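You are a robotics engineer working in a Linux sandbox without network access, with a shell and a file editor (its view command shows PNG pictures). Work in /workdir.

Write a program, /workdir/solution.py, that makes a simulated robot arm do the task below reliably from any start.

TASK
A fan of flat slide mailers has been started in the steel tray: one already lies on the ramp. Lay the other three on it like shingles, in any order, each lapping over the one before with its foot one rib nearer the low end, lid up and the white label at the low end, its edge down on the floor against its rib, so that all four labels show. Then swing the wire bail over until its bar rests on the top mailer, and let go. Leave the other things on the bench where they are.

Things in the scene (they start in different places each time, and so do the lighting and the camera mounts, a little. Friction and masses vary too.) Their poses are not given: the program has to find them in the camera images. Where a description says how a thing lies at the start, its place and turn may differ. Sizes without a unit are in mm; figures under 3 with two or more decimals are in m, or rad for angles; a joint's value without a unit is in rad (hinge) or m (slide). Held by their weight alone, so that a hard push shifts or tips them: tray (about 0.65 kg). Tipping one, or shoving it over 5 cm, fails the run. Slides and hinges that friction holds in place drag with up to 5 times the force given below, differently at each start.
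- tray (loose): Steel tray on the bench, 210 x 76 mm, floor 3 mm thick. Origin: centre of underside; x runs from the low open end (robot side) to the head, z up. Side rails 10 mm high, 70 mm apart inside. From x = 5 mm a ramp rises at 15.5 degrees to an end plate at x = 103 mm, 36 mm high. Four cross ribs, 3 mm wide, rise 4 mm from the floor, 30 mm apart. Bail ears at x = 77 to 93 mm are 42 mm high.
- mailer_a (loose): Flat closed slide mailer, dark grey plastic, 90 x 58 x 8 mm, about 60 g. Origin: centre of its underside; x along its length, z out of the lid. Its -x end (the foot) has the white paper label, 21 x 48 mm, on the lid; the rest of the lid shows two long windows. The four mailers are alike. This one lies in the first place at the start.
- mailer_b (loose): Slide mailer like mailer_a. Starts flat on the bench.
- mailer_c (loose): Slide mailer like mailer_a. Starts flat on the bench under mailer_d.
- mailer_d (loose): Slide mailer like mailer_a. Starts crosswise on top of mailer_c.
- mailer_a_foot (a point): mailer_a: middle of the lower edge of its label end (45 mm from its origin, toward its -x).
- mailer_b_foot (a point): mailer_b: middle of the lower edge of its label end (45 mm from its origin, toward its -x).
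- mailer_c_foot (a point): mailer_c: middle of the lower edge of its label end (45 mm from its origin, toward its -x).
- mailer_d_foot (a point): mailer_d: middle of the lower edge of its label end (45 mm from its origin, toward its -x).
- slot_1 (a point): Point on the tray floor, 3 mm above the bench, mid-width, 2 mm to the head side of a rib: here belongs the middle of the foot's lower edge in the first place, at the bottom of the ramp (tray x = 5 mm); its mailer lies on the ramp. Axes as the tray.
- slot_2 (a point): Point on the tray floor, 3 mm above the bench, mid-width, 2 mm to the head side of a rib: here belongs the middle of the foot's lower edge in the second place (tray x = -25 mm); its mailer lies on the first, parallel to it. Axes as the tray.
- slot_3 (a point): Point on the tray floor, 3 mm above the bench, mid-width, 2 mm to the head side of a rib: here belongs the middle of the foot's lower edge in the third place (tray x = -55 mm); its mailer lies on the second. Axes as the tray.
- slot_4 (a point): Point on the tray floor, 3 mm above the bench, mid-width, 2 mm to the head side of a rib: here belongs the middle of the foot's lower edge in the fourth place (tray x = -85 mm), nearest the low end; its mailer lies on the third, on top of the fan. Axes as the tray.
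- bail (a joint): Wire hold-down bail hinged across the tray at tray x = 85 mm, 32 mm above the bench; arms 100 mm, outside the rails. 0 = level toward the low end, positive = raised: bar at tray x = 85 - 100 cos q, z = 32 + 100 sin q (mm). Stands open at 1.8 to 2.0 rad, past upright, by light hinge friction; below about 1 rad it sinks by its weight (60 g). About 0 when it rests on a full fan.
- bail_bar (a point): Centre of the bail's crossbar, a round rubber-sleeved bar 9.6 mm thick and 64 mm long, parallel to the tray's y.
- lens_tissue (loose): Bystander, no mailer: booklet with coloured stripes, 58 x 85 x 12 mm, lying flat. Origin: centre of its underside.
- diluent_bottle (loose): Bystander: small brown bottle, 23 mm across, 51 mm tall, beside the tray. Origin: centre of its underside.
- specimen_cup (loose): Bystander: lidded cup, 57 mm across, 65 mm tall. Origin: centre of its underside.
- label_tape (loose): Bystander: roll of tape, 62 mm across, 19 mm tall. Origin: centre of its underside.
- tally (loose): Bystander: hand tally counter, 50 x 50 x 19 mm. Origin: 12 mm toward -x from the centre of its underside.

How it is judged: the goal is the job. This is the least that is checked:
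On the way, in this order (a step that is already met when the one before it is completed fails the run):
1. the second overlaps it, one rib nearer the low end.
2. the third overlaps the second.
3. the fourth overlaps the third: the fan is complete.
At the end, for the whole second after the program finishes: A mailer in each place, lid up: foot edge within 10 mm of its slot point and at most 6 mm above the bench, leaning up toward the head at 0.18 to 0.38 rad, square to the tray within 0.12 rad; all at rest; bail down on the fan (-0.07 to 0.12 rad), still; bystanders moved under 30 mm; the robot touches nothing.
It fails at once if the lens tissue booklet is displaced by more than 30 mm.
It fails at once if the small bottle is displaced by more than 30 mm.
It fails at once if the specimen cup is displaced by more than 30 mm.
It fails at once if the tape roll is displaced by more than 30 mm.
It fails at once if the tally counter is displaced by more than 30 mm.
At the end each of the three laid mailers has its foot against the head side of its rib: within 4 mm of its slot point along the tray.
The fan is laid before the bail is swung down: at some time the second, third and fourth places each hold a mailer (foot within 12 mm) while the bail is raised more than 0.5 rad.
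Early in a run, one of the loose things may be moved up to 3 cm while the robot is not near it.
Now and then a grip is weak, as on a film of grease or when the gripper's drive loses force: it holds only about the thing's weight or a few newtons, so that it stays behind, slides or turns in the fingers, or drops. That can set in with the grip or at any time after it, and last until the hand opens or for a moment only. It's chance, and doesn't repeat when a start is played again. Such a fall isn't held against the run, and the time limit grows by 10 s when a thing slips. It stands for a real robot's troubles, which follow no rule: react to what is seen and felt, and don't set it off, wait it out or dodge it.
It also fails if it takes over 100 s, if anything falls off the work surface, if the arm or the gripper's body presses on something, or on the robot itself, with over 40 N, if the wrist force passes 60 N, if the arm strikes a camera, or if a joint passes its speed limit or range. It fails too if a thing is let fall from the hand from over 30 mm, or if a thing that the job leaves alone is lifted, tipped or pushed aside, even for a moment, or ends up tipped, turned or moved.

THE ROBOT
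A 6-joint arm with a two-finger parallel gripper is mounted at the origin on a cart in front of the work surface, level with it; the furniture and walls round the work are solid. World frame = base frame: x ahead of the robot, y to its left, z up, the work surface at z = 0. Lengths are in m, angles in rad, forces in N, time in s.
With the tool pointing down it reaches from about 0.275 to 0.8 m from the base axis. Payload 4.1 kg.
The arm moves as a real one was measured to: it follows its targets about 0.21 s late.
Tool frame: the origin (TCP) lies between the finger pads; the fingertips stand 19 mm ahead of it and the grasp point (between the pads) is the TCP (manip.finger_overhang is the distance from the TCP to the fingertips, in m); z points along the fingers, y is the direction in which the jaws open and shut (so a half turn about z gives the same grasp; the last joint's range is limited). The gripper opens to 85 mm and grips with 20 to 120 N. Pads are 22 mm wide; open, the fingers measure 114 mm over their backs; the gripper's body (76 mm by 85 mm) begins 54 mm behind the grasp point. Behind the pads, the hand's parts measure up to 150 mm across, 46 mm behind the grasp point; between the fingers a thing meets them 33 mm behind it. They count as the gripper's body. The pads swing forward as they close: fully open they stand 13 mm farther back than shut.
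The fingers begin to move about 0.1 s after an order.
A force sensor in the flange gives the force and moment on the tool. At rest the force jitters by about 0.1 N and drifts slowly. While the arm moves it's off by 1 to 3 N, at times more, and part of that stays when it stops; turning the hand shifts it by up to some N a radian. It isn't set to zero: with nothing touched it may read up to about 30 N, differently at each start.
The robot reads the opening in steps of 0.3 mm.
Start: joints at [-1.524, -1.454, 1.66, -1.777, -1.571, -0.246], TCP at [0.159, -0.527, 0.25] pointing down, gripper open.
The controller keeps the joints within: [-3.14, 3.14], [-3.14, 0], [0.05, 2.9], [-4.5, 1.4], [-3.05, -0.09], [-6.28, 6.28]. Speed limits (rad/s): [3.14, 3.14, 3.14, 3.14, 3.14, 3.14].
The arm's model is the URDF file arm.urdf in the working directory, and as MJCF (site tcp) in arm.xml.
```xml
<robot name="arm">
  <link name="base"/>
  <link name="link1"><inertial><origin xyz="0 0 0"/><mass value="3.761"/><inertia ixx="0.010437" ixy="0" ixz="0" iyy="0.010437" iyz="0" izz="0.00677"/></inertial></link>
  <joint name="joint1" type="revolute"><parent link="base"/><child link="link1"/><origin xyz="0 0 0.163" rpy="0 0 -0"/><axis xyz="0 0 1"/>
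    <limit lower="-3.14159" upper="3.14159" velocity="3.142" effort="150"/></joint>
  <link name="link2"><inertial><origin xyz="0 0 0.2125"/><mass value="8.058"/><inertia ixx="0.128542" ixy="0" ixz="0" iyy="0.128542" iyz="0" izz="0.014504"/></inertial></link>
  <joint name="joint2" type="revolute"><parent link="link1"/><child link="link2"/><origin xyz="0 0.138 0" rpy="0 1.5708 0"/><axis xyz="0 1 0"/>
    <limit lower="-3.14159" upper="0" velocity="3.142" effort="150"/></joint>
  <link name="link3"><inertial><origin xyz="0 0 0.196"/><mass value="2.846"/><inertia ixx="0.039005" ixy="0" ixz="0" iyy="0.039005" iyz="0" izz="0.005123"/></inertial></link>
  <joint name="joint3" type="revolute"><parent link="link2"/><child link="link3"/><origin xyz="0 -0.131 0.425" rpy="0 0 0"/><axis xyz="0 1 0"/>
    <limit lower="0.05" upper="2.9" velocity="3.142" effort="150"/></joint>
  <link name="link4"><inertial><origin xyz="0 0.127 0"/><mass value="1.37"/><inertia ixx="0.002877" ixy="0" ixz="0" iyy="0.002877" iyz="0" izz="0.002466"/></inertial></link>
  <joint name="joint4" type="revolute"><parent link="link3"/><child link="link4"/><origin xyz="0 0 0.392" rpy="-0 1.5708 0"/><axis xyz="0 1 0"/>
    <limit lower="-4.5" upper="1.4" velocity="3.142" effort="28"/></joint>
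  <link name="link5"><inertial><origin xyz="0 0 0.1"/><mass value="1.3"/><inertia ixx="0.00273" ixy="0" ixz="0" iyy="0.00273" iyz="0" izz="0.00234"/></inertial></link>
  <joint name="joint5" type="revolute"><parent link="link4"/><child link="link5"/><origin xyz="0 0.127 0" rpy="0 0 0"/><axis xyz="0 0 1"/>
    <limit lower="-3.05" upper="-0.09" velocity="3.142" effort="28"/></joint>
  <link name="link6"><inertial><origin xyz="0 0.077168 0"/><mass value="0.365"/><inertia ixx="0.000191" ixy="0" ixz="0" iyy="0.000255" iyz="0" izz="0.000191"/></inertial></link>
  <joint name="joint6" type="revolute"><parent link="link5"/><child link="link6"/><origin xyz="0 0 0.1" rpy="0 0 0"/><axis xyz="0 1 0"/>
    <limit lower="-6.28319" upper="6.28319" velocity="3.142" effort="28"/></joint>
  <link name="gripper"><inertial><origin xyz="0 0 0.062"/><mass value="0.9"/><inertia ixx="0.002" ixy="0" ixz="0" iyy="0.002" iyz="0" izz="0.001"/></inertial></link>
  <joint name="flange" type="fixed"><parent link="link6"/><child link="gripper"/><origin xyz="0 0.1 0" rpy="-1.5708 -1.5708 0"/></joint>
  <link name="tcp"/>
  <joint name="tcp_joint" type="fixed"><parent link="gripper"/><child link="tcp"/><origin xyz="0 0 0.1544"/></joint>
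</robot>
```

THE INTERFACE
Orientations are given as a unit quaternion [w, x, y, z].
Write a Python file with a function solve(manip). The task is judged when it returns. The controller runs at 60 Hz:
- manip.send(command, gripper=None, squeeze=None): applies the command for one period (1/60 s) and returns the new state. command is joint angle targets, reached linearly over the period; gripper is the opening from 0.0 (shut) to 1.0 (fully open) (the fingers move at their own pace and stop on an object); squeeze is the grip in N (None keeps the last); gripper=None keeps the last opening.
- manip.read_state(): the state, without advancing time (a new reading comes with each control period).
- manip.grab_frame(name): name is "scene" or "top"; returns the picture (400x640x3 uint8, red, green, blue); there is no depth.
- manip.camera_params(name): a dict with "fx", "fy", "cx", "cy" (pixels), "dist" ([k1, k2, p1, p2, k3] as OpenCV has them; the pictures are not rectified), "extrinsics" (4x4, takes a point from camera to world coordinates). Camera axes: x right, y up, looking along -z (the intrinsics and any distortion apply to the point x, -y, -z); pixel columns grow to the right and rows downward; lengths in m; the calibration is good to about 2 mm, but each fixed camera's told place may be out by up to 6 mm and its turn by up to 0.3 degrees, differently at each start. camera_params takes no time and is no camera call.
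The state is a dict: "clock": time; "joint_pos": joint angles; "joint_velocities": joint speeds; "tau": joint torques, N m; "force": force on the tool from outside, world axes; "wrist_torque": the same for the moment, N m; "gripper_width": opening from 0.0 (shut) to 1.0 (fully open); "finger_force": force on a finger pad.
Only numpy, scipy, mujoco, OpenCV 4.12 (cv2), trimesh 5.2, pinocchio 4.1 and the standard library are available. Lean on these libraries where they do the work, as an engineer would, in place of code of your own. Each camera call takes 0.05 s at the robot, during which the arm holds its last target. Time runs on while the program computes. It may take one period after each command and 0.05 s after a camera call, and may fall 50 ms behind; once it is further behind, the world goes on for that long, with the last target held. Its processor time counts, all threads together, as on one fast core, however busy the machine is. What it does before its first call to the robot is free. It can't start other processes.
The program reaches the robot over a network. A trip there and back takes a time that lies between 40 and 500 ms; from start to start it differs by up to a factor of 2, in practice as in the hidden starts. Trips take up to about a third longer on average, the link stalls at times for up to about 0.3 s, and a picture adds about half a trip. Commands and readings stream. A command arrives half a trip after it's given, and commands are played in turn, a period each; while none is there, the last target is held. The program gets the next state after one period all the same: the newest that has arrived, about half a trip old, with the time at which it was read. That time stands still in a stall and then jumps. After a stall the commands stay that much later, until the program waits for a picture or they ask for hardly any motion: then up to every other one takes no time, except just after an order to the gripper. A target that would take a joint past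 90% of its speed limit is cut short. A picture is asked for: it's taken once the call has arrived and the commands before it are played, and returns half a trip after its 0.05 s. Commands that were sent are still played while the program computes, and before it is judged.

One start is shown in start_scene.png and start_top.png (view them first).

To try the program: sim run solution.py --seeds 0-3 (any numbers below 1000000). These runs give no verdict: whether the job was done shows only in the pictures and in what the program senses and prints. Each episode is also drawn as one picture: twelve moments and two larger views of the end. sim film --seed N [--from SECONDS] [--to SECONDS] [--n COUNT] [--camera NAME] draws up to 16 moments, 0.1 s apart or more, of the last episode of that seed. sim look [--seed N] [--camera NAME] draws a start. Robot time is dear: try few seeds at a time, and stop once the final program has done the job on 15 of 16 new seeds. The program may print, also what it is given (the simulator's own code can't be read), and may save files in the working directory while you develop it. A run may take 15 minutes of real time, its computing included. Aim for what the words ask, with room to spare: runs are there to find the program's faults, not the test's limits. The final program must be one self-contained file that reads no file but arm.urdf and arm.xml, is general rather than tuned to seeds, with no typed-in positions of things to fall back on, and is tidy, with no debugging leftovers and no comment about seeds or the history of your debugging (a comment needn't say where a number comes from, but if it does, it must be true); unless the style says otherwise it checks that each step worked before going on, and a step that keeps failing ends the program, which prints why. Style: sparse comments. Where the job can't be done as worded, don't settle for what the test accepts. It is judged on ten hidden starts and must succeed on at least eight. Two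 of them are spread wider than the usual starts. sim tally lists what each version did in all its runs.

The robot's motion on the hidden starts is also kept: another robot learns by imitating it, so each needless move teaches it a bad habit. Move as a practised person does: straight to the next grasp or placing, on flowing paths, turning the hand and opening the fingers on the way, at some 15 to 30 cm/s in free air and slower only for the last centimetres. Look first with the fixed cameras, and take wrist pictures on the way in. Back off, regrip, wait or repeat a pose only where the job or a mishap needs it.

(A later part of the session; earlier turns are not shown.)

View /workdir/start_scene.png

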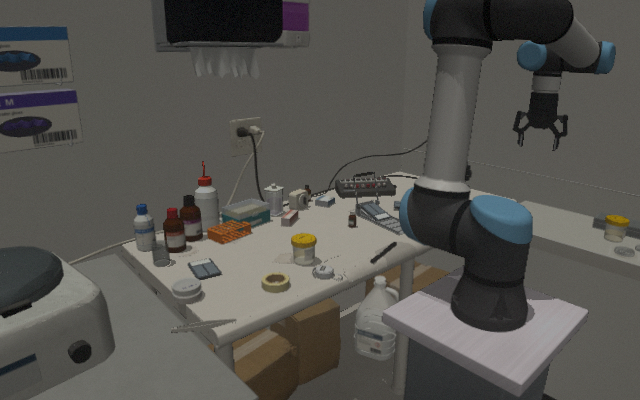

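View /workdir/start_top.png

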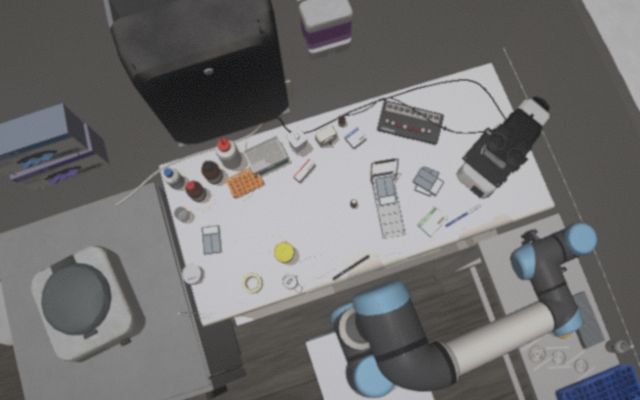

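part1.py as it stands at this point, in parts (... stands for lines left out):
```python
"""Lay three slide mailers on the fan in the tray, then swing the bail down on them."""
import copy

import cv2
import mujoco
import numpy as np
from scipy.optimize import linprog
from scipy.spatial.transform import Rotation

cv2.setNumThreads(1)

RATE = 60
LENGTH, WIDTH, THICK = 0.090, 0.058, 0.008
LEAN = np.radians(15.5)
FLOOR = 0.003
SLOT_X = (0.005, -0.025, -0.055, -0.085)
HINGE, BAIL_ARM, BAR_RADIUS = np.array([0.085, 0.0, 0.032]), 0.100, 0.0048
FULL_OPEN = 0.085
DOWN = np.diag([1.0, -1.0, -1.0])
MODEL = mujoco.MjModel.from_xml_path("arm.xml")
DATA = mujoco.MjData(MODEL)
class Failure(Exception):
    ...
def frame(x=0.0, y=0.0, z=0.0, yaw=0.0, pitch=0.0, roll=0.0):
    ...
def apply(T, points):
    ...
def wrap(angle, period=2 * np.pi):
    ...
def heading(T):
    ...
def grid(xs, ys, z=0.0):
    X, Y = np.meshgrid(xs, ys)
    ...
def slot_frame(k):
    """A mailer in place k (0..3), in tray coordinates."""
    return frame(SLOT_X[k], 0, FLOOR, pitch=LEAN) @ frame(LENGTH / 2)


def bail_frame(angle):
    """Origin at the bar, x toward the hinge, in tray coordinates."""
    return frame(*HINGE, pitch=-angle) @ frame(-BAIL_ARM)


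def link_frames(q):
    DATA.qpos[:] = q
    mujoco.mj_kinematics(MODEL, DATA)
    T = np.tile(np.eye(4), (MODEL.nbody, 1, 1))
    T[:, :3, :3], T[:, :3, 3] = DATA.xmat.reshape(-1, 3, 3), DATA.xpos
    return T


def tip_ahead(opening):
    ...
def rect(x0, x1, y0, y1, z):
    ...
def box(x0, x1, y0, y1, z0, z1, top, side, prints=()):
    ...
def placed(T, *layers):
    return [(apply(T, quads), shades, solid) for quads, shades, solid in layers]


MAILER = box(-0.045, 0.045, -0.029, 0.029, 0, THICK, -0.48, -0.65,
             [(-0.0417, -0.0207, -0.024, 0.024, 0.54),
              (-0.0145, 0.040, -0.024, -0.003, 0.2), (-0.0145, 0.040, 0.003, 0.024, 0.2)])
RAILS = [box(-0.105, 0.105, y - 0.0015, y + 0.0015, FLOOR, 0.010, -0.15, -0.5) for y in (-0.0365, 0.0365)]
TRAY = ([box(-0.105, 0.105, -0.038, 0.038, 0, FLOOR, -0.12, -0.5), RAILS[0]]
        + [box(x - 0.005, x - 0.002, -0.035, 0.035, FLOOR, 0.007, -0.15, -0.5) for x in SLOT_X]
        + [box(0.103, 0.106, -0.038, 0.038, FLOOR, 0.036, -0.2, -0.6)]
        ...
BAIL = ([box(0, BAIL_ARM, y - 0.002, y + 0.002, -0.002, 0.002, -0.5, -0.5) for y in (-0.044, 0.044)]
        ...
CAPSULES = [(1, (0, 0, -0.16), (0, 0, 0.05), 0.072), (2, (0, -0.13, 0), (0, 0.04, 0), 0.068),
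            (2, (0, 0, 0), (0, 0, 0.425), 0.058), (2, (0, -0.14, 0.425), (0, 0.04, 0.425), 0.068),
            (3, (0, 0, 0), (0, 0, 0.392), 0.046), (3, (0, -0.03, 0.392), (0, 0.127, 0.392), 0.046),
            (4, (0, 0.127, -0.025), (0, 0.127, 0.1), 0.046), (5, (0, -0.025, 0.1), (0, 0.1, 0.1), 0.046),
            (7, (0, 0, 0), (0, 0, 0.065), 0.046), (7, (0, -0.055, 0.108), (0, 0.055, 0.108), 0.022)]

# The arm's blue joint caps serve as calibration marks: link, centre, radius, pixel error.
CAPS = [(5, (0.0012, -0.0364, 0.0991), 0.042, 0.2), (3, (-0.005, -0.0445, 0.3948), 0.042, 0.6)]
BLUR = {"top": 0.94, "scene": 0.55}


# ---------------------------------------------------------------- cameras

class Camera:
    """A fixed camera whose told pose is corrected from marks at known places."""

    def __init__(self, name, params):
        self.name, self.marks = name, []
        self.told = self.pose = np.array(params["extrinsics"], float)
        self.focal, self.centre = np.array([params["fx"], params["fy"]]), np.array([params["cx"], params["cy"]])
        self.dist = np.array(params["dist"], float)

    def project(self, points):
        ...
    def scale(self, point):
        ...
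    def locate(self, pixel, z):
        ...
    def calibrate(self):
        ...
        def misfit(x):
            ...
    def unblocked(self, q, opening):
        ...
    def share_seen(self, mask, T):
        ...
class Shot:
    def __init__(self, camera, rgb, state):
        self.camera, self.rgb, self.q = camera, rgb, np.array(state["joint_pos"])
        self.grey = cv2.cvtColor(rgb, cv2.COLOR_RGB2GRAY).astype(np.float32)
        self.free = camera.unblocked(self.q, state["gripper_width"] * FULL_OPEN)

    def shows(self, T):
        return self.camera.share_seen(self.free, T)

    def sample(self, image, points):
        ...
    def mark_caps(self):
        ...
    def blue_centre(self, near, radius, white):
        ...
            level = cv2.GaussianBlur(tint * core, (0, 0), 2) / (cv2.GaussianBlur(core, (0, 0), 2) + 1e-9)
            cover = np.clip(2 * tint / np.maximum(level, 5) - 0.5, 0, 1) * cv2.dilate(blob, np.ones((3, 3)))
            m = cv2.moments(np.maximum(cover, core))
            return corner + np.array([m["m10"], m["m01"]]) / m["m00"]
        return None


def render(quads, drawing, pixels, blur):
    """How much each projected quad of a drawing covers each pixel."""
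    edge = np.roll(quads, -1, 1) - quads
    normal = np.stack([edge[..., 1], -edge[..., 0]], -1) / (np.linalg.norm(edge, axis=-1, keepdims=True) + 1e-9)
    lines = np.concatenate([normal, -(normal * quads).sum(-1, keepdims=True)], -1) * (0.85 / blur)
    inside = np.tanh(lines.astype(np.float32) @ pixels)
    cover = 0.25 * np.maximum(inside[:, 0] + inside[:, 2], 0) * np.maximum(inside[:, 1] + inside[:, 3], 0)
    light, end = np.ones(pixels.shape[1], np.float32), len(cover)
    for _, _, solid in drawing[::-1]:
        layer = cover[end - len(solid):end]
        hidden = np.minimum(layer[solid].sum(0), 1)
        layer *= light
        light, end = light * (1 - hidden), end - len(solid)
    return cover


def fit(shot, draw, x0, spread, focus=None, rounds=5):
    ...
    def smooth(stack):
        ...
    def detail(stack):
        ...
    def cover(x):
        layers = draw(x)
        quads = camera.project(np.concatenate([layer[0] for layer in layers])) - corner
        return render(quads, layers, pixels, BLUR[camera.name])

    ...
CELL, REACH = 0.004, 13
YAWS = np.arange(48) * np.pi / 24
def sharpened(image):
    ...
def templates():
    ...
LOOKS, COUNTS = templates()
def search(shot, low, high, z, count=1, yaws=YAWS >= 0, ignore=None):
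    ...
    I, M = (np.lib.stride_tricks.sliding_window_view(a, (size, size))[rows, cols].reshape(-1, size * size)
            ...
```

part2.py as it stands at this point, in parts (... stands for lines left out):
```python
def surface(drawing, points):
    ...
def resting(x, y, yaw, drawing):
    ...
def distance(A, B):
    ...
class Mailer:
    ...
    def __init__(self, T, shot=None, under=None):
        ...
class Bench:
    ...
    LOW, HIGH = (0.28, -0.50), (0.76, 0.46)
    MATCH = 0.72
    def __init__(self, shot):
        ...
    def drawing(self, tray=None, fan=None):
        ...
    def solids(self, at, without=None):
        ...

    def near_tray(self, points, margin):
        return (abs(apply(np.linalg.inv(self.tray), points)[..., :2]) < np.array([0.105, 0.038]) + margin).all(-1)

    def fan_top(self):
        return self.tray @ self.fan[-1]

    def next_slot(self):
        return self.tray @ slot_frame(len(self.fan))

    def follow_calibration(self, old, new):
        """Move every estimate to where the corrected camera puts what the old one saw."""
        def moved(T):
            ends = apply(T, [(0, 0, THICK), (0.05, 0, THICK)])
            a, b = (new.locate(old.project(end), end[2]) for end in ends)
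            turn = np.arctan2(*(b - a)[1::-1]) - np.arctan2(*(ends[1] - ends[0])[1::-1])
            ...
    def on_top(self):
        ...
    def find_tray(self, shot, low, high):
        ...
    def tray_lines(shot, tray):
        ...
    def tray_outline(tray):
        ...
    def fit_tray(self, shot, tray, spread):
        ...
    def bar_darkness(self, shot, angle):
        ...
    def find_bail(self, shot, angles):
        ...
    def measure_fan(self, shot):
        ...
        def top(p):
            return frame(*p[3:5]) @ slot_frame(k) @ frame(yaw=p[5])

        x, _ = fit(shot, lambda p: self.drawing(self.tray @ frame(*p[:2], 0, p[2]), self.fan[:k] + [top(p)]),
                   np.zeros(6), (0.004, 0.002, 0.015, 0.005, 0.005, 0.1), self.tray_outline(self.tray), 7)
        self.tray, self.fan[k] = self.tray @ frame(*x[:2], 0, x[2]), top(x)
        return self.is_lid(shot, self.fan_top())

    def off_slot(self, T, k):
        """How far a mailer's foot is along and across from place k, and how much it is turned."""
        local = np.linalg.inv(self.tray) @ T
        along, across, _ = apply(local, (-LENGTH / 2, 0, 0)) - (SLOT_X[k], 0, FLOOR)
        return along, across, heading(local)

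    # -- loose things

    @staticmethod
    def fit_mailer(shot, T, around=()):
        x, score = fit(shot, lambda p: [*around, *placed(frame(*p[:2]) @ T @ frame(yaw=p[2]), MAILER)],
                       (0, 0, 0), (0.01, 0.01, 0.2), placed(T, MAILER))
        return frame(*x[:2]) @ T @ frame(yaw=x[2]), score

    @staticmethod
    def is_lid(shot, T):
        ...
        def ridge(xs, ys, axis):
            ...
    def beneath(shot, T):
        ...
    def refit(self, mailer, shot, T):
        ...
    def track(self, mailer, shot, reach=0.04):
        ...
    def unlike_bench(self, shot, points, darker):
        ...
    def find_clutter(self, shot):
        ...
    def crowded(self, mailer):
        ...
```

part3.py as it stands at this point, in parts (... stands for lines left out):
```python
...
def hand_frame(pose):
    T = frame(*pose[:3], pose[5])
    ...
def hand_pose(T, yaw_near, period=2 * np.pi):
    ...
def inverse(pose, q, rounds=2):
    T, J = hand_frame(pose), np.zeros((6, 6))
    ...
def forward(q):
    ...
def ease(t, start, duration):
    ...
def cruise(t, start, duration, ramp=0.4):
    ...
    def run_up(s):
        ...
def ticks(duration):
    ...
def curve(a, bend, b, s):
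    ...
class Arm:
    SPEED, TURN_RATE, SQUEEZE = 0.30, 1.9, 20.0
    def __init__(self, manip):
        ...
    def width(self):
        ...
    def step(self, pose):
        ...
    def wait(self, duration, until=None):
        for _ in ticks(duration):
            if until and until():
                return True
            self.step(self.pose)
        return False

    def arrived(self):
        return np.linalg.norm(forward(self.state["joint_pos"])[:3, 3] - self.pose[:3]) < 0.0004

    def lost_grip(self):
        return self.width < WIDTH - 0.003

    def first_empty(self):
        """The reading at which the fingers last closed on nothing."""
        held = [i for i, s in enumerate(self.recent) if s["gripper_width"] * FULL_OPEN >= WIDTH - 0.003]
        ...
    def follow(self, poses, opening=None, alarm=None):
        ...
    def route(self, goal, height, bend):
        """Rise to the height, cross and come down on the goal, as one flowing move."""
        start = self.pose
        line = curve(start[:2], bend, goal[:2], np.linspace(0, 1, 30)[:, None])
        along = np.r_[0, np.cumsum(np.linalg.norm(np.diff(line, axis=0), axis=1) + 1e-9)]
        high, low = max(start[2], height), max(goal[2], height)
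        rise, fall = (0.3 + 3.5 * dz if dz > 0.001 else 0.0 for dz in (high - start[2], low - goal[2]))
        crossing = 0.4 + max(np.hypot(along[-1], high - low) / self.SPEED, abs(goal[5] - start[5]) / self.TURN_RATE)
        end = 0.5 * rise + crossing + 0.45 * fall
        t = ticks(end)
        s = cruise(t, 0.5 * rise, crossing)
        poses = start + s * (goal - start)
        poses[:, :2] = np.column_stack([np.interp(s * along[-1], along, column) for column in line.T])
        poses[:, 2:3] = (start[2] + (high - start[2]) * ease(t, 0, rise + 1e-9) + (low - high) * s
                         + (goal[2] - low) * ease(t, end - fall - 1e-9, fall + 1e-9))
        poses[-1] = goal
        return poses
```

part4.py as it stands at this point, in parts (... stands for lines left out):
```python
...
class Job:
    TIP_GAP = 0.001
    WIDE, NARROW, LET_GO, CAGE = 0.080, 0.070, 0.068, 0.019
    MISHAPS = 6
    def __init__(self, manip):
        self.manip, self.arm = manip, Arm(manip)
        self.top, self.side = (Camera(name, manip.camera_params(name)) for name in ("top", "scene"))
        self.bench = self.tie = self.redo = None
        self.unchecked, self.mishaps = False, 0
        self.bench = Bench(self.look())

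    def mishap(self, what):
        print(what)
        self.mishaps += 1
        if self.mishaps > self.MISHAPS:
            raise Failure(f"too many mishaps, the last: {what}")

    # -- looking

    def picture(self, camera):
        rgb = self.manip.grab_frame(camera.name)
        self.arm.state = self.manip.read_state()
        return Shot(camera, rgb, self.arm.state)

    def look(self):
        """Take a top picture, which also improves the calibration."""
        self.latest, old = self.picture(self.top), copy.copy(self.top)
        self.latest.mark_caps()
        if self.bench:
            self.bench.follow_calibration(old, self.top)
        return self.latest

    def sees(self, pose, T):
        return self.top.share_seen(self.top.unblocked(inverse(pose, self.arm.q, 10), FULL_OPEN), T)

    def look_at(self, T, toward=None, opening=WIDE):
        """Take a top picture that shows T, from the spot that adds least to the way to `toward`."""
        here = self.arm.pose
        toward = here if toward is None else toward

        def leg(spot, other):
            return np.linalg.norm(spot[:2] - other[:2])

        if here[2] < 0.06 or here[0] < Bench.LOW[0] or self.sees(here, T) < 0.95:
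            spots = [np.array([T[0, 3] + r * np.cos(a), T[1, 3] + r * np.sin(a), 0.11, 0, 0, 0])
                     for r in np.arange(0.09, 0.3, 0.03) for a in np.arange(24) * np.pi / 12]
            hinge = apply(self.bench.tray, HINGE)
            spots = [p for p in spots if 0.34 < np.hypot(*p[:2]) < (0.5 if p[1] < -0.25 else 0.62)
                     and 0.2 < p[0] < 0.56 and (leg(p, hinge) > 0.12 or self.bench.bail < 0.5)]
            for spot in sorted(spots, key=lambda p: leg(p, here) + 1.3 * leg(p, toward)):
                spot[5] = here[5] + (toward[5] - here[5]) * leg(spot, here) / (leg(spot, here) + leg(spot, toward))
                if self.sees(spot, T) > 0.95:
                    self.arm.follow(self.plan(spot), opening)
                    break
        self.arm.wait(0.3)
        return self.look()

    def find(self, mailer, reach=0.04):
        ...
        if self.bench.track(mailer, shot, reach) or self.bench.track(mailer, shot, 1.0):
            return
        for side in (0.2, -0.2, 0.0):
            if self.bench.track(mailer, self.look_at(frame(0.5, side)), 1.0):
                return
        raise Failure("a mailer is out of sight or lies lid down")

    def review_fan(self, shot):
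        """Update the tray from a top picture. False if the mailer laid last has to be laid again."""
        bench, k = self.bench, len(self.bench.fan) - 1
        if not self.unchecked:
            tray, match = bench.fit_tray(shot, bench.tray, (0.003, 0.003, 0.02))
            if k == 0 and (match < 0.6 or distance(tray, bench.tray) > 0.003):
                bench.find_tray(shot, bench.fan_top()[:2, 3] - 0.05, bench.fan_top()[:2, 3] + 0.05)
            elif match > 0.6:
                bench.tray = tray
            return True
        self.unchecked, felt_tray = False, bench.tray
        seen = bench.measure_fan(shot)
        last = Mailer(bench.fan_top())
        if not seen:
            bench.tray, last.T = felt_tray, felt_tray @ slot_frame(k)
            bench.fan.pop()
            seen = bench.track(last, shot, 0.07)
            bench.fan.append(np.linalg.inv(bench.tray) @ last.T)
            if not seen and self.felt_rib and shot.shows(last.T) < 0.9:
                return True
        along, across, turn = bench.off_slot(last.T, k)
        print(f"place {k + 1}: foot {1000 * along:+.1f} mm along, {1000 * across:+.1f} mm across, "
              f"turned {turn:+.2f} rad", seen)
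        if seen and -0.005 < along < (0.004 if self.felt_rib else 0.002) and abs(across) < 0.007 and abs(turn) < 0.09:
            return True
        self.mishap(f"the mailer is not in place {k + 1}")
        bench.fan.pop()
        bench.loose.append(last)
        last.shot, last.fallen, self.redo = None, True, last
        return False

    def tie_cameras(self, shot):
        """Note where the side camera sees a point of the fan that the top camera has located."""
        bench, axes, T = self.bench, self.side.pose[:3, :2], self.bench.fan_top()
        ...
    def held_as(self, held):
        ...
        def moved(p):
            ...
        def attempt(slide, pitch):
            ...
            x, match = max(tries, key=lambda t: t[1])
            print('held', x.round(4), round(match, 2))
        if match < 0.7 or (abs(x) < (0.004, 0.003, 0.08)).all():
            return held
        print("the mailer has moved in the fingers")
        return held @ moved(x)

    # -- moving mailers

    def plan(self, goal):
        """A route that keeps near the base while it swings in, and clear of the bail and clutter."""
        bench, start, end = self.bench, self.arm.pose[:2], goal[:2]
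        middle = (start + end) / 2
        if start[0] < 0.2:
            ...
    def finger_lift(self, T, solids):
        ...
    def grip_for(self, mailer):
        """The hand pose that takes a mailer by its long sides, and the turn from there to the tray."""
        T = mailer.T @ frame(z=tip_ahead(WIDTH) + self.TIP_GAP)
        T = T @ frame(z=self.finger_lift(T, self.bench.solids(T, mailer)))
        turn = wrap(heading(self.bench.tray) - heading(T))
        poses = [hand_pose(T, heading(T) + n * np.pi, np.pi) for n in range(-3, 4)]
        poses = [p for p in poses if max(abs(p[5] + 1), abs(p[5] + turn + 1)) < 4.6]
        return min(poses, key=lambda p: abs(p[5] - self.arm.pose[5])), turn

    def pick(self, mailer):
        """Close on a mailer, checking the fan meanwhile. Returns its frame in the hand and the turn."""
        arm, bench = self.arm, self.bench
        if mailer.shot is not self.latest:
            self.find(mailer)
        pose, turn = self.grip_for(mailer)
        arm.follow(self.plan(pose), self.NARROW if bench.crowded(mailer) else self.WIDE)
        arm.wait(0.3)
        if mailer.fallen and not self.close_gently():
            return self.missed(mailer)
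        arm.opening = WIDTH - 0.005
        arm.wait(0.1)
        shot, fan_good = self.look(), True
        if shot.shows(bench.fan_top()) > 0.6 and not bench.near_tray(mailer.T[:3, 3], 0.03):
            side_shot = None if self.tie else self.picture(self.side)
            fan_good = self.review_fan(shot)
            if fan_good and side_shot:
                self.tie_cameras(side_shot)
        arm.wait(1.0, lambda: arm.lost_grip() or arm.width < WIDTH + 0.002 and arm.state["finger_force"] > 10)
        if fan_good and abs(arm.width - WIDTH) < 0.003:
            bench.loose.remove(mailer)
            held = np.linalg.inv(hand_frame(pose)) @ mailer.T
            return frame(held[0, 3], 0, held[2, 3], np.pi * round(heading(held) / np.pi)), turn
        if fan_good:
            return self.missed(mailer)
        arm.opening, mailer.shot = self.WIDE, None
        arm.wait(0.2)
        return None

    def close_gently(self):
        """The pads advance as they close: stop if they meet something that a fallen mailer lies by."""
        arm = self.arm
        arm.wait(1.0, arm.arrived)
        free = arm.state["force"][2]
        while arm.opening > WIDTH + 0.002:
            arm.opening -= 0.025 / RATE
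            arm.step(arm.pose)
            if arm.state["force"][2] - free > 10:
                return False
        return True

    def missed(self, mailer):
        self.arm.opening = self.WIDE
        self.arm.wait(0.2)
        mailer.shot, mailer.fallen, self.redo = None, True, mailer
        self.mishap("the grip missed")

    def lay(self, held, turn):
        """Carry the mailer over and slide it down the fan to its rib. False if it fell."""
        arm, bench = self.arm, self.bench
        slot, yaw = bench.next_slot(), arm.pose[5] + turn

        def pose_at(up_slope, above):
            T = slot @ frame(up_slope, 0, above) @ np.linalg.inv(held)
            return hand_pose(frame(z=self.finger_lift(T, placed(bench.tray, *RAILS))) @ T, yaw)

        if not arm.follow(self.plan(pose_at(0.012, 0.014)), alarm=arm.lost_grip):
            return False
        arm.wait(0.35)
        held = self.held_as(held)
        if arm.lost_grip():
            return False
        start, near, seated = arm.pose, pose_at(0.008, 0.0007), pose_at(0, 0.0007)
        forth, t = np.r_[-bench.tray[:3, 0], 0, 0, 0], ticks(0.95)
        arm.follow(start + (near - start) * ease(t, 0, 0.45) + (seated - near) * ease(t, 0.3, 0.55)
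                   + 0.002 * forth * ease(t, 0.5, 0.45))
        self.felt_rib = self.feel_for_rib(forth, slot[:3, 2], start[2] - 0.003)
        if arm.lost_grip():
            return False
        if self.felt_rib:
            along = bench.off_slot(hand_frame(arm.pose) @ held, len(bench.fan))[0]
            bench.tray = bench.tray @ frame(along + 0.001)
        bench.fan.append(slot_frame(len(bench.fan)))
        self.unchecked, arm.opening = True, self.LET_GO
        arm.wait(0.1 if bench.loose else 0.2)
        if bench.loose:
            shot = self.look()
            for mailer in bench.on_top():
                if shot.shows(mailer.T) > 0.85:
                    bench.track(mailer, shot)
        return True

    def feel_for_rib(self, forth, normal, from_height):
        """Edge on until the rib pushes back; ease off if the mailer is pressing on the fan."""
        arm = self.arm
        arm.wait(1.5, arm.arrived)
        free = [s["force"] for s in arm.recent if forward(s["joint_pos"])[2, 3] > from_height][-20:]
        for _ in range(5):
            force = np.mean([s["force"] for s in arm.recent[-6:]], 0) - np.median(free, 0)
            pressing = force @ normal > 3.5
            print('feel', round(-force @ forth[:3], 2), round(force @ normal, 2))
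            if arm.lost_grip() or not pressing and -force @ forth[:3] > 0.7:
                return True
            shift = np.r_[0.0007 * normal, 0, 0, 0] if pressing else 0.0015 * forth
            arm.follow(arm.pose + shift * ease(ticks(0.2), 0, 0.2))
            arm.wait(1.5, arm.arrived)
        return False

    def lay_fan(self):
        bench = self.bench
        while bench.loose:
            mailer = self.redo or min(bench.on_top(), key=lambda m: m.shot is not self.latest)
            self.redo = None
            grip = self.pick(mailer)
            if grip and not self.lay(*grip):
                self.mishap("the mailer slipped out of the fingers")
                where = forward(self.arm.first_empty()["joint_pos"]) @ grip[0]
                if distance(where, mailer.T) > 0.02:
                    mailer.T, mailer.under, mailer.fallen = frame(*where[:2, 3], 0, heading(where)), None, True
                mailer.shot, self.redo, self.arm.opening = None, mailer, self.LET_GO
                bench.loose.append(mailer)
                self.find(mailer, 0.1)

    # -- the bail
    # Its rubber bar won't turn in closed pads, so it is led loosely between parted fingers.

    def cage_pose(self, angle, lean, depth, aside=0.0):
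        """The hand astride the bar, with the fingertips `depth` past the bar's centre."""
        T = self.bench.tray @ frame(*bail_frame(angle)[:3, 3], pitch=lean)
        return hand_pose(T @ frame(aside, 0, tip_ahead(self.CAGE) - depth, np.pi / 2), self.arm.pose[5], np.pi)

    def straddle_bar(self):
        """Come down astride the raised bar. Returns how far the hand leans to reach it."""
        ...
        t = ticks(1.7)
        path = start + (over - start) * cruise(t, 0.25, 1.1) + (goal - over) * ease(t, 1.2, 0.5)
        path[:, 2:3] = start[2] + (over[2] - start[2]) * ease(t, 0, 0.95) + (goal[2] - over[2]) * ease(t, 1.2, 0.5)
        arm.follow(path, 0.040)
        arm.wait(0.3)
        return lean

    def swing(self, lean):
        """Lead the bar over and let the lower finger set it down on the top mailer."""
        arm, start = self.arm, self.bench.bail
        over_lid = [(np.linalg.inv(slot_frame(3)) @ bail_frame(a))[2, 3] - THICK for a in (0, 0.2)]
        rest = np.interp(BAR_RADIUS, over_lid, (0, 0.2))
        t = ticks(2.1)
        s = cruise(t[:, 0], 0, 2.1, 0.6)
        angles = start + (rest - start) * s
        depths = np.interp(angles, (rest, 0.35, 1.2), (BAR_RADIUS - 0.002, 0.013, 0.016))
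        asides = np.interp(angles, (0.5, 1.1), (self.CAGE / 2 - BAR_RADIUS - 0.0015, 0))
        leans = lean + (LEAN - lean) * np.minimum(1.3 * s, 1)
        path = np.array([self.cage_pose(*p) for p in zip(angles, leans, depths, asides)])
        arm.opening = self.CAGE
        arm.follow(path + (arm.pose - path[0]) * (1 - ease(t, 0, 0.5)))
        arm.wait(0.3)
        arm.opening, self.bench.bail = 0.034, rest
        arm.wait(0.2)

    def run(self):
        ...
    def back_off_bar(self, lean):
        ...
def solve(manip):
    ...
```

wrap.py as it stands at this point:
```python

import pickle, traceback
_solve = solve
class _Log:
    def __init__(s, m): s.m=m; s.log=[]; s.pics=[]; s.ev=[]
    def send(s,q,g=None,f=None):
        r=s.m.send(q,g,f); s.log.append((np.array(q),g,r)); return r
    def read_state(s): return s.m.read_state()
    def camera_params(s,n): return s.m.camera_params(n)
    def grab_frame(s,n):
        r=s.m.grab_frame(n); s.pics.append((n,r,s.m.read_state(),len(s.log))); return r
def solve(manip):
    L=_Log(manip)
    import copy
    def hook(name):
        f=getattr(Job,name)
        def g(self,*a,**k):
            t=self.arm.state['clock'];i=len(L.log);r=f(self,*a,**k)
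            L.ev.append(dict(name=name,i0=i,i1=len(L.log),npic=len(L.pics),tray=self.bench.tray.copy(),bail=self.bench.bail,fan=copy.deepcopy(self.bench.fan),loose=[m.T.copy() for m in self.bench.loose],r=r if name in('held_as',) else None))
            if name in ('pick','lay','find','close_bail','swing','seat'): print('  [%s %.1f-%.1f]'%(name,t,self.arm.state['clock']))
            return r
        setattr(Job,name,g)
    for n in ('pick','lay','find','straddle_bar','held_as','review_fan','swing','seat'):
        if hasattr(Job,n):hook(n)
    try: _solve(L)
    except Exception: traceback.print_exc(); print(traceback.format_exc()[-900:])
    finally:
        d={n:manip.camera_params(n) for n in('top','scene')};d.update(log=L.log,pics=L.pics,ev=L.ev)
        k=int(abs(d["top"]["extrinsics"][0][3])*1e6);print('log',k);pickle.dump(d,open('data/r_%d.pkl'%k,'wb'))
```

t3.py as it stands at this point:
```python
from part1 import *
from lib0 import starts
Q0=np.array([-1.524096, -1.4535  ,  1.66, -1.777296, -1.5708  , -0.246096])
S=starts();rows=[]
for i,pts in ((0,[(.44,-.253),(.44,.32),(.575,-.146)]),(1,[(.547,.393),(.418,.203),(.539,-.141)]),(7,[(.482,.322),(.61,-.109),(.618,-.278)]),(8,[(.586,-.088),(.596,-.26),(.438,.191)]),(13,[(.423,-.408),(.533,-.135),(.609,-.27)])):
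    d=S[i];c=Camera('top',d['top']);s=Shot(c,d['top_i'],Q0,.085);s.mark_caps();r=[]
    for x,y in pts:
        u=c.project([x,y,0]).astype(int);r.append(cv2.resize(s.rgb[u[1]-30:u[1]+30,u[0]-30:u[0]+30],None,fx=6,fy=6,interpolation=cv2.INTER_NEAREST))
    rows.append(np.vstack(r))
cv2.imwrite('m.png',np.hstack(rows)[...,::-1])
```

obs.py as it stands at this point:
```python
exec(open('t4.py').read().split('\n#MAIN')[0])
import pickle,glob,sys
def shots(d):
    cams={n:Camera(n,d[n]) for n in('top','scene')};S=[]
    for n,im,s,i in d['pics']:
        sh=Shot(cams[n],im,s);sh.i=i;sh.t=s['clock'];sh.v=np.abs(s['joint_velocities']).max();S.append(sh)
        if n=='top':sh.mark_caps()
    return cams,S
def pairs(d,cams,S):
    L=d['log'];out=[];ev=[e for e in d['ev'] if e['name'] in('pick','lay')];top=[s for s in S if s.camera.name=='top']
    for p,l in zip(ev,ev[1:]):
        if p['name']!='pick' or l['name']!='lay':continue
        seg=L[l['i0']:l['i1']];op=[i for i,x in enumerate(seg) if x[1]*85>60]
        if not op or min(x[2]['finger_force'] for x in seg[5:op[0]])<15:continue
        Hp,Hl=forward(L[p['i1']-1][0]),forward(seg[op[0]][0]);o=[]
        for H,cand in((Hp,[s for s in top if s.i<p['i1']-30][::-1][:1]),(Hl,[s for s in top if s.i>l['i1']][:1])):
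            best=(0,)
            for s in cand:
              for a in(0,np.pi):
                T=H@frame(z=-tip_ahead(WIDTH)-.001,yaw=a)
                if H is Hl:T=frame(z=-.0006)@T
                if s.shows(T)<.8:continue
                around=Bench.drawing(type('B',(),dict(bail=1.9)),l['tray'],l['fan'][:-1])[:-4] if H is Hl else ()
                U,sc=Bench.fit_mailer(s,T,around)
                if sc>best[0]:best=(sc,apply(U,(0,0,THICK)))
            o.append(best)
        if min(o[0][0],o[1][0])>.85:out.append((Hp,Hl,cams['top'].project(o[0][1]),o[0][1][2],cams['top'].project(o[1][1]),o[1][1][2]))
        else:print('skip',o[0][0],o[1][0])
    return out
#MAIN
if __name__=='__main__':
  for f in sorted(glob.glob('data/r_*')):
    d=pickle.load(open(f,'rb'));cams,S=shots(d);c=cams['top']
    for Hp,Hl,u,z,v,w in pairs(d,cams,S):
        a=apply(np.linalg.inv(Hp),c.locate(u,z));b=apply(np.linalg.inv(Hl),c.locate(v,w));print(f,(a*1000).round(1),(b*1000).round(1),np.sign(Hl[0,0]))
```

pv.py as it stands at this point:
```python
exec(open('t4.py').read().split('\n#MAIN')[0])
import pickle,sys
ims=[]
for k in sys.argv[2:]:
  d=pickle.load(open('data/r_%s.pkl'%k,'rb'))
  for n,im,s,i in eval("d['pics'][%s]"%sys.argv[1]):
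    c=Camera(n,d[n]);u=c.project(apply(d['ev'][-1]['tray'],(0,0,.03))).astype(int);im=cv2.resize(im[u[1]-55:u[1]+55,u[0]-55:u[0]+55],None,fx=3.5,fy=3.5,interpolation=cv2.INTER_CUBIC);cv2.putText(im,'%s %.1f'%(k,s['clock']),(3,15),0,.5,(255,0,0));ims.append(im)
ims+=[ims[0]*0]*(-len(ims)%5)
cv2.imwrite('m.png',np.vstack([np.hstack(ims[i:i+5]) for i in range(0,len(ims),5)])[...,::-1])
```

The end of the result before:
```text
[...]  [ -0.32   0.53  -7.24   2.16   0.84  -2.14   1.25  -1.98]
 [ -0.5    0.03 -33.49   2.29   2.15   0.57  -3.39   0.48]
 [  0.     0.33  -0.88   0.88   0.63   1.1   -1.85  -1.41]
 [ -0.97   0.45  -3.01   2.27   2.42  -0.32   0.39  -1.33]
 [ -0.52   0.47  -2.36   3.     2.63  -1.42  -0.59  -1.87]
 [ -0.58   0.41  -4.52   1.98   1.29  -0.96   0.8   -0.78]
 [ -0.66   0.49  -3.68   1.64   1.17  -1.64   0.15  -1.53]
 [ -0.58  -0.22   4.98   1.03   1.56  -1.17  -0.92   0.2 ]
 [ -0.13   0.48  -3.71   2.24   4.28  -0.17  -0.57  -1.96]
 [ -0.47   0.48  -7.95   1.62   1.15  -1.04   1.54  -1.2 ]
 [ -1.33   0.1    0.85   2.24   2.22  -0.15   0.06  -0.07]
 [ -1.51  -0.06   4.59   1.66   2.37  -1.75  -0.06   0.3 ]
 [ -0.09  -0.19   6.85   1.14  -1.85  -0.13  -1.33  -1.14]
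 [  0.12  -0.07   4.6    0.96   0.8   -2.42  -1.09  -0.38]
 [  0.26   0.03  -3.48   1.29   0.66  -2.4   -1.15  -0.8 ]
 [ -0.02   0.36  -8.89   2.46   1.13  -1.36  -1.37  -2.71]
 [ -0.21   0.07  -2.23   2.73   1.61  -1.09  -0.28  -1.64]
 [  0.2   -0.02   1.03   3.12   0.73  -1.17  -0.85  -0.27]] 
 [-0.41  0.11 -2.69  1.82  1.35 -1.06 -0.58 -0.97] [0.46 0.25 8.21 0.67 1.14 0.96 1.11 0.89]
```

```bash
cd /workdir; python3 - <<'E'
s=open('part1.py').read()
s=s.replace('''    """A mailer in place k (0..3), in tray coordinates."""
    return frame(SLOT_X[k], 0''','''    """A mailer in place k (0..3) with its foot against the rib, in tray coordinates."""
    return frame(SLOT_X[k] - 0.001, 0''')
s=s.replace("box(0.103, 0.106,","box(0.101, 0.104,")
s=s.replace('BLUR = {"top": 0.94, "scene": 0.55}','BLUR = 0.94').replace("render(quads, layers, pixels, BLUR[camera.name])","render(quads, layers, pixels)").replace("def render(quads, drawing, pixels, blur):","def render(quads, drawing, pixels):").replace("(0.85 / blur)","(0.85 / BLUR)")
s=s.replace("    def __init__(self, name, params):\n        self.name, self.marks = name, []","    def __init__(self, params):\n        self.marks = []")
s=s.replace("# ---------------------------------------------------------------- cameras","# ---------------------------------------------------------------- the camera")
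open('part1.py','w').write(s)
s=open('part2.py').read()
s=s.replace('''    def off_slot(self, T, k):
        """How far a mailer's foot is along and across from place k, and how much it is turned."""
        local = np.linalg.inv(self.tray) @ T
        along, across, _ = apply(local, (-LENGTH / 2, 0, 0)) - (SLOT_X[k], 0, FLOOR)
        return along, across, heading(local)
''','''    def off_slot(self, T, k):
        """How far a mailer's foot is along and across from place k, and how much it is turned."""
        local, foot = np.linalg.inv(self.tray) @ T, (-LENGTH / 2, 0, 0)
        along, across, _ = apply(local, foot) - apply(slot_frame(k), foot)
        return along, across, heading(local)

    def in_slot(self, T, k, slack):
        along, across, turn = self.off_slot(T, k)
        return -0.004 < along < slack and abs(across) < 0.007 and abs(turn) < 0.09
''')
open('part2.py','w').write(s)
s=open('part3.py').read()
s=s.replace("        crossing = 0.4 + max(np.hypot(along[-1], high - low) / self.SPEED, abs(goal[5] - start[5]) / self.TURN_RATE)",'''        turn = goal[5] - start[5] - np.arctan2(goal[1], goal[0]) + np.arctan2(start[1], start[0])
        crossing = 0.4 + max(np.hypot(along[-1], high - low) / self.SPEED, abs(turn) / self.TURN_RATE, 0.1)''')
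s=s.replace('''    def lost_grip(self):''','''    def force(self):
        return np.mean([s["force"] for s in self.recent[-6:]], 0)

    def force_where(self, test):
        """The usual force of late while the TCP's position passed the test."""
        forces = [s["force"] for s in self.recent[-2 * RATE:] if test(forward(s["joint_pos"])[:3, 3])]
        return np.median(forces[-15:], 0) if forces else self.force()

    def nudge(self, shift):
        self.follow(self.pose + np.r_[shift, 0, 0, 0] * ease(ticks(0.2), 0, 0.2))
        self.settle()

    def lost_grip(self):''')
s=s.replace('''    def arrived(self):
        return np.linalg.norm(forward(self.state["joint_pos"])[:3, 3] - self.pose[:3]) < 0.0004
''','''    def settle(self):
        """Wait until the readings show the hand at its target, or held just short of it."""
        self.wait(1.2, lambda: np.linalg.norm(forward(self.state["joint_pos"])[:3, 3] - self.pose[:3]) < 0.0004)
''')
open('part3.py','w').write(s)

s=open('part4.py').read()
def cut(a,b,new):
    global s
    i=s.index(a);j=s.index(b,i);s=s[:i]+new+s[j:]
cut("        self.top, self.side =","    def mishap",'''        self.camera = Camera(manip.camera_params("top"))
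        self.bench = self.redo = None
        self.unchecked, self.felt_rib, self.mishaps = False, False, 0
        self.bench = Bench(self.look())

''')
cut("    def picture(","    def look(self)","")
s=s.replace('''        self.latest, old = self.picture(self.top), copy.copy(self.top)
        self.latest.mark_caps()''','''        rgb, old = self.manip.grab_frame("top"), copy.copy(self.top)
        self.arm.state = self.manip.read_state()
        shot = Shot(self.top, rgb, self.arm.state)
        shot.mark_caps()''').replace("        return self.latest\n","        return shot\n")
s=s.replace("Take a top picture, which","Take a picture, which").replace("Take a top picture that","Take a picture that")
s=s.replace("def look_at(self, T, toward=None, opening=WIDE):","def look_at(self, T, toward=None):").replace("self.arm.follow(self.plan(spot), opening)","self.arm.follow(self.plan(spot), self.WIDE)")
cut("    def review_fan(","    # -- moving mailers",'''    def review_fan(self, shot):
        """Update the tray from a picture. False if the mailer laid last has to be laid again."""
        bench, k = self.bench, len(self.bench.fan) - 1
        if not self.unchecked:
            tray, match = bench.fit_tray(shot, bench.tray, (0.003, 0.003, 0.02))
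            if k == 0 and (match < 0.6 or distance(tray, bench.tray) > 0.003):
                bench.find_tray(shot, bench.fan_top()[:2, 3] - 0.05, bench.fan_top()[:2, 3] + 0.05)
            elif match > 0.6:
                bench.tray = tray
            return True
        self.unchecked, tray = False, bench.tray
        seen = bench.measure_fan(shot)
        last = Mailer(bench.tray @ bench.fan.pop())
        if not seen:
            bench.tray, last.T = tray, tray @ slot_frame(k)
            seen = bench.track(last, shot, 0.07)
        if seen:
            along, across, turn = bench.off_slot(last.T, k)
            print(f"place {k + 1}: foot {1000 * along:+.1f} mm along, {1000 * across:+.1f} mm across, "
                  f"turned {turn:+.2f} rad")
        if bench.in_slot(last.T, k, 0.004 if self.felt_rib else 0.0025) if seen else self.felt_rib:
            bench.fan.append(np.linalg.inv(bench.tray) @ last.T)
            return True
        self.mishap(f"the mailer is not in place {k + 1}")
        last.shot, last.fallen, self.redo = shot if seen else None, True, last
        bench.loose.append(last)
        return False

''')
s=s.replace("max(abs(p[5] + 1), abs(p[5] + turn + 1)) < 4.6","max(abs(p[5] + 0.3), abs(p[5] + turn + 0.3)) < 4.8")
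s=s.replace("        if mailer.shot is not self.latest:\n            self.find(mailer)\n        pose, turn","        pose, turn")
cut("            side_shot = None","        arm.wait(1.0, lambda: arm.lost","            fan_good = self.review_fan(shot)\n")
s=s.replace('''        arm.wait(1.0, arm.arrived)
        free = arm.state["force"][2]''','''        arm.settle()
        free = arm.force()[2]''')
s=s.replace('''        arm.opening, mailer.shot = self.WIDE, None
''','''        arm.opening, mailer.shot = self.LET_GO, None
''')
cut("    def lay(self","    # -- the bail",'''    def lay(self, held, turn):
        """Carry the mailer over and slide it down the fan to its rib. False if it fell."""
        arm, bench, k = self.arm, self.bench, len(self.bench.fan)
        slot, forth = bench.tray @ slot_frame(k), -bench.tray[:3, 0]
        near, seated = (hand_pose(slot @ frame(up_slope, 0, 0.0007) @ np.linalg.inv(held), arm.pose[5] + turn)
                        for up_slope in (0.009, 0.0))
        path = self.plan(near)
        path = np.vstack([path, np.tile(near, (len(ticks(0.55)), 1))])
        t = ticks(len(path) / RATE + 0.1)[:len(path)] - len(path) / RATE
        path += (seated - near) * ease(t, -0.65, 0.55) + np.r_[0.0015 * forth, 0, 0, 0] * ease(t, -0.45, 0.45)
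        if not arm.follow(path, alarm=arm.lost_grip):
            return False
        self.felt_rib, smooth = self.feel_for_rib(forth, slot[:3, 2])
        if arm.lost_grip():
            return False
        if self.felt_rib:
            bench.tray = bench.tray @ frame(bench.off_slot(hand_frame(arm.pose) @ held, k)[0])
        bench.fan.append(slot_frame(k))
        self.unchecked, arm.opening = True, self.LET_GO
        arm.wait(0.1 if bench.loose and smooth else 0.2)
        if not smooth:
            shot = self.look_at(bench.fan_top())
            self.review_fan(shot)
        elif bench.loose:
            shot = self.look()
        for mailer in bench.on_top():
            if mailer is not self.redo:
                mailer.shot = None
                if shot.shows(mailer.T) > 0.85:
                    bench.track(mailer, shot)
        return True

    def feel_for_rib(self, forth, normal):
        """Edge on until the rib pushes back. Returns whether it did, and whether all went smoothly.

        A mailer that has sagged in the fingers meets the fan early; then the hand eases off first.
        """
        arm, end, smooth = self.arm, self.arm.pose[:3], True
        arm.settle()
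        aloft = arm.force_where(lambda p: p[2] > end[2] + 0.012)
        sliding = arm.force_where(lambda p: (end - p) @ forth > 0.0055)
        for tries in range(10):
            print('feel', round((sliding - arm.force()) @ forth, 2), round((arm.force() - aloft) @ normal, 2))
            if arm.lost_grip():
                break
            if (arm.force() - aloft) @ normal > 4:
                arm.nudge(0.0007 * normal - 0.001 * forth)
                sliding, smooth = arm.force(), False
            elif (sliding - arm.force()) @ forth > 0.7:
                return True, smooth and tries < 3
            else:
                arm.nudge(0.0015 * forth)
        return False, False

    def lay_fan(self):
        bench = self.bench
        while bench.loose:
            mailer, self.redo = self.redo or min(bench.on_top(), key=lambda m: m.shot is None), None
            if mailer.shot is None:
                self.find(mailer)
            grip = self.pick(mailer)
            if grip and not self.lay(*grip):
                self.mishap("the mailer slipped out of the fingers")
                where = forward(self.arm.first_empty()["joint_pos"]) @ grip[0]
                if distance(where, mailer.T) > 0.02 or where[2, 3] > 0.04:
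                    mailer.T, mailer.under, mailer.fallen = frame(*where[:2, 3], 0, heading(where)), None, True
                mailer.shot, self.redo, self.arm.opening = None, mailer, self.LET_GO
                bench.loose.append(mailer)
                self.find(mailer, 0.1)

''')
cut("    def swing(self","def solve(",'''    def leave_bar(self, lean):
        arm, t = self.arm, ticks(1.1)
        start, over = arm.pose, self.cage_pose(self.bench.bail, lean, -0.025)
        back = np.r_[-0.11 * self.bench.tray[:3, 0], 0, 0, 0]
        arm.follow(start + (over - start) * ease(t, 0, 0.45) + back * ease(t, 0.35, 0.75))

    def swing(self, lean):
        """Lead the bar over to the top mailer. It stays between the fingers if it sinks by itself."""
        arm, start, t = self.arm, self.bench.bail, ticks(2.0)
        s = cruise(t[:, 0], 0, 2.0, 0.6)
        angles = start + (BAIL_REST - start) * s
        depths = np.interp(angles, (BAIL_REST, 0.35, 1.2), (BAR_RADIUS - 0.0025, 0.013, 0.016))
        asides = np.interp(angles, (0.5, 1.1), (self.CAGE / 2 - BAR_RADIUS - 0.0005, 0))
        leans = lean + (LEAN - lean) * np.minimum(1.3 * s, 1)
        path = np.array([self.cage_pose(*p) for p in zip(angles, leans, depths, asides)])
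        arm.opening = self.CAGE
        arm.follow(path + (arm.pose - path[0]) * (1 - ease(t, 0, 0.5)))
        arm.wait(0.1)
        arm.opening, self.bench.bail = 0.030, BAIL_REST
        arm.wait(0.1)

    def press_home(self):
        """A stiff hinge leaves the bar a little high: press it on to the fan with the fingertips."""
        arm, t = self.arm, ticks(1.25)
        start, shut = arm.pose, 0.002
        goal = self.cage_pose(BAIL_REST, 0.0, -BAR_RADIUS - tip_ahead(shut) + tip_ahead(self.CAGE))
        over = goal + (0, 0, 0.032, 0, 0, 0)
        path = start + (over - start) * ease(t, 0, 0.65) + (goal - over) * ease(t, 0.6, 0.65)
        arm.follow(path[:36])
        arm.opening = shut
        arm.follow(path[36:])
        arm.settle()
        free, felt = arm.force_where(lambda p: p[2] > goal[2] + 0.004), False
        for _ in range(5):
            print('press', (arm.force() - free).round(1), forward(arm.state['joint_pos'])[2, 3].round(4), arm.pose[2].round(4))
            felt = (arm.force() - free)[2] > 3
            if felt:
                break
            arm.nudge((0, 0, -0.0004))
        arm.follow(arm.pose + np.array([0, 0, 0.07, 0, 0, 0]) * ease(ticks(0.55), 0, 0.55))
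        return felt

    def run(self):
        bench = self.bench
        while True:
            self.lay_fan()
            lean = self.straddle_bar()
            if not self.review_fan(self.look()):
                self.leave_bar(lean)
                continue
            self.swing(lean)
            while not self.press_home():
                self.mishap("the bar was not felt resting on the fan")
                shot = self.look_at(bench.fan_top())
                bench.tray, _ = bench.fit_tray(shot, bench.tray, (0.005, 0.005, 0.03))
                if not bench.find_bail(shot, np.arange(-0.05, 0.35, 0.05)):
                    break
            else:
                print("the fan is laid and the bail is down")
                return
            if not bench.find_bail(shot, np.arange(1.6, 2.11, 0.025)):
                raise Failure("the bail is neither down on the fan nor standing open")


''')
s=s.replace("self.top","self.camera")
s=s.replace("self.redo = shot if seen else None, True, last","self.redo = None, True, last").replace("        last.shot, last.fallen, self.redo = None, True, last","        last.fallen, self.redo = True, last\n        last.shot = shot if seen else None")
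open('part4.py','w').write(s)
s=open('part1.py').read()
s=s.replace('''def link_frames(q):''','''BAIL_REST = brentq(lambda a: (np.linalg.inv(slot_frame(3)) @ bail_frame(a))[2, 3] - THICK - BAR_RADIUS, -0.2, 0.2)


def link_frames(q):''').replace("import linprog","import brentq, linprog")
open('part1.py','w').write(s)
s=open('part2.py').read()
s=s.replace('''    def next_slot(self):
        return self.tray @ slot_frame(len(self.fan))

''','')
open('part2.py','w').write(s)
s=open('wrap.py').read()
s=s.replace("    try: _solve(L)\n","""    try:
        _solve(L)
        for _ in range(30): manip.send(L.log[-1][0])
        L.grab_frame('scene');L.grab_frame('top')
""").replace("'swing','seat'","'swing','press_home'")
open('wrap.py','w').write(s)
import re
for f in('t4.py','obs.py','pv.py'):
    s=open(f).read().replace("Camera('top',","Camera(").replace("{n:Camera(n,d[n]) for n in('top','scene')};S=[]","{n:Camera(d[n]) for n in('top','scene')};S=[]\n    for n in cams:cams[n].name=n").replace("c=Camera(n,d[n]);u","c=Camera(d[n]);u");open(f,'w').write(s)
E
cat part[1-4].py wrap.py > dev.py; sim run dev.py --seeds 6-9 | grep -v drawn
```

```text
seed 6: ran (34.93 s, 0.46 s of it while the program computed)
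  peaks (forces smoothed over 0.04 s; joint_speed as a share of its limit): {'wrist_N': 8.62, 'joint_speed': 0.76}
  printed:
      [find 0.1-4.5]
      [pick 4.5-6.3]
    feel 0.85 0.19
      [lay 6.3-10.2]
    place 2: foot +1.3 mm along, +0.8 mm across, turned -0.01 rad
      [pick 10.2-12.9]
    feel 1.6 0.46
      [lay 12.9-16.4]
    place 3: foot +1.0 mm along, +0.3 mm across, turned -0.00 rad
      [pick 16.4-19.7]
    feel -0.06 0.37
    feel 1.38 0.05
      [lay 19.7-24.1]
    place 4: foot -0.4 mm along, +0.4 mm across, turned -0.01 rad
      [swing 26.3-28.5]
    press [0.1 0.4 0.3] 0.0606 0.0602
    press [0.1 0.1 0.3] 0.0602 0.0598
    press [0.  0.4 0.7] 0.0598 0.0594
    press [-2.5  1.5  8.7] 0.0594 0.059
      [press_home 28.5-32.7]
    the fan is laid and the bail is down
    log 124600
seed 7: ran (30.86 s, 0.68 s of it while the program computed)
  peaks (forces smoothed over 0.04 s; joint_speed as a share of its limit): {'wrist_N': 8.87, 'joint_speed': 0.75}
  printed:
      [find 0.1-2.4]
      [pick 2.4-4.2]
    feel 0.28 -0.45
    feel 0.37 -0.46
    feel 1.44 -0.79
      [lay 4.2-8.8]
    place 2: foot +2.3 mm along, +1.3 mm across, turned +0.01 rad
      [pick 8.8-11.2]
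    feel 1.26 -0.08
      [lay 11.2-14.2]
    place 3: foot +0.9 mm along, +1.5 mm across, turned -0.00 rad
      [pick 14.2-16.9]
    feel 1.4 0.01
      [lay 16.9-20.1]
    place 4: foot -0.0 mm along, +1.2 mm across, turned +0.01 rad
      [swing 22.2-24.5]
    press [-0.1  0.   0.1] 0.0605 0.0602
    press [-0.3  0.2  0. ] 0.0602 0.0598
    press [-0.9  0.5  2.1] 0.0598 0.0594
    press [-2.2  1.2  8. ] 0.0595 0.059
      [press_home 24.5-28.7]
    the fan is laid and the bail is down
    log 141531
seed 8: ran (31.34 s, 0.64 s of it while the program computed)
  peaks (forces smoothed over 0.04 s; joint_speed as a share of its limit): {'wrist_N': 9.26, 'joint_speed': 0.79}
  printed:
      [find 0.2-2.7]
      [pick 2.7-4.9]
    feel 1.8 0.93
      [lay 4.9-7.9]
    place 2: foot +0.9 mm along, +2.4 mm across, turned +0.00 rad
      [pick 7.9-10.9]
    feel 2.1 0.3
      [lay 10.9-14.7]
    place 3: foot +2.1 mm along, +2.1 mm across, turned -0.01 rad
      [pick 14.7-17.1]
    feel 1.58 -0.13
      [lay 17.1-20.2]
    place 4: foot +0.3 mm along, +2.9 mm across, turned -0.02 rad
      [swing 22.4-24.7]
    press [ 0.5  0.2 -0.3] 0.0606 0.0602
    press [ 0.3  0.2 -0.2] 0.0602 0.0598
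    press [-0.6  0.5  1.4] 0.0598 0.0594
    press [-3.1  1.8  8.2] 0.0594 0.059
      [press_home 24.7-29.0]
    the fan is laid and the bail is down
    log 115692
seed 9: ran (30.91 s, 0.63 s of it while the program computed)
  peaks (forces smoothed over 0.04 s; joint_speed as a share of its limit): {'wrist_N': 9.56, 'joint_speed': 0.78}
  printed:
      [find 0.2-3.9]
      [pick 3.9-5.6]
    feel 1.0 0.12
      [lay 5.6-8.8]
    place 2: foot +1.7 mm along, +0.1 mm across, turned +0.00 rad
      [pick 8.8-11.0]
    feel 1.28 0.05
      [lay 11.0-13.8]
    place 3: foot +0.9 mm along, +0.9 mm across, turned -0.00 rad
      [pick 13.8-16.5]
    feel 1.9 0.18
      [lay 16.5-19.8]
    place 4: foot -0.4 mm along, +1.8 mm across, turned -0.01 rad
      [swing 22.0-24.3]
    press [-0.2  0.1 -0.5] 0.0606 0.0602
    press [-0.2  0.2 -0.2] 0.0602 0.0598
    press [-1.   0.7  2.1] 0.0598 0.0594
    press [-3.3  1.7  8.8] 0.0595 0.059
      [press_home 24.3-28.6]
    the fan is laid and the bail is down
    log 114422
4 run
```

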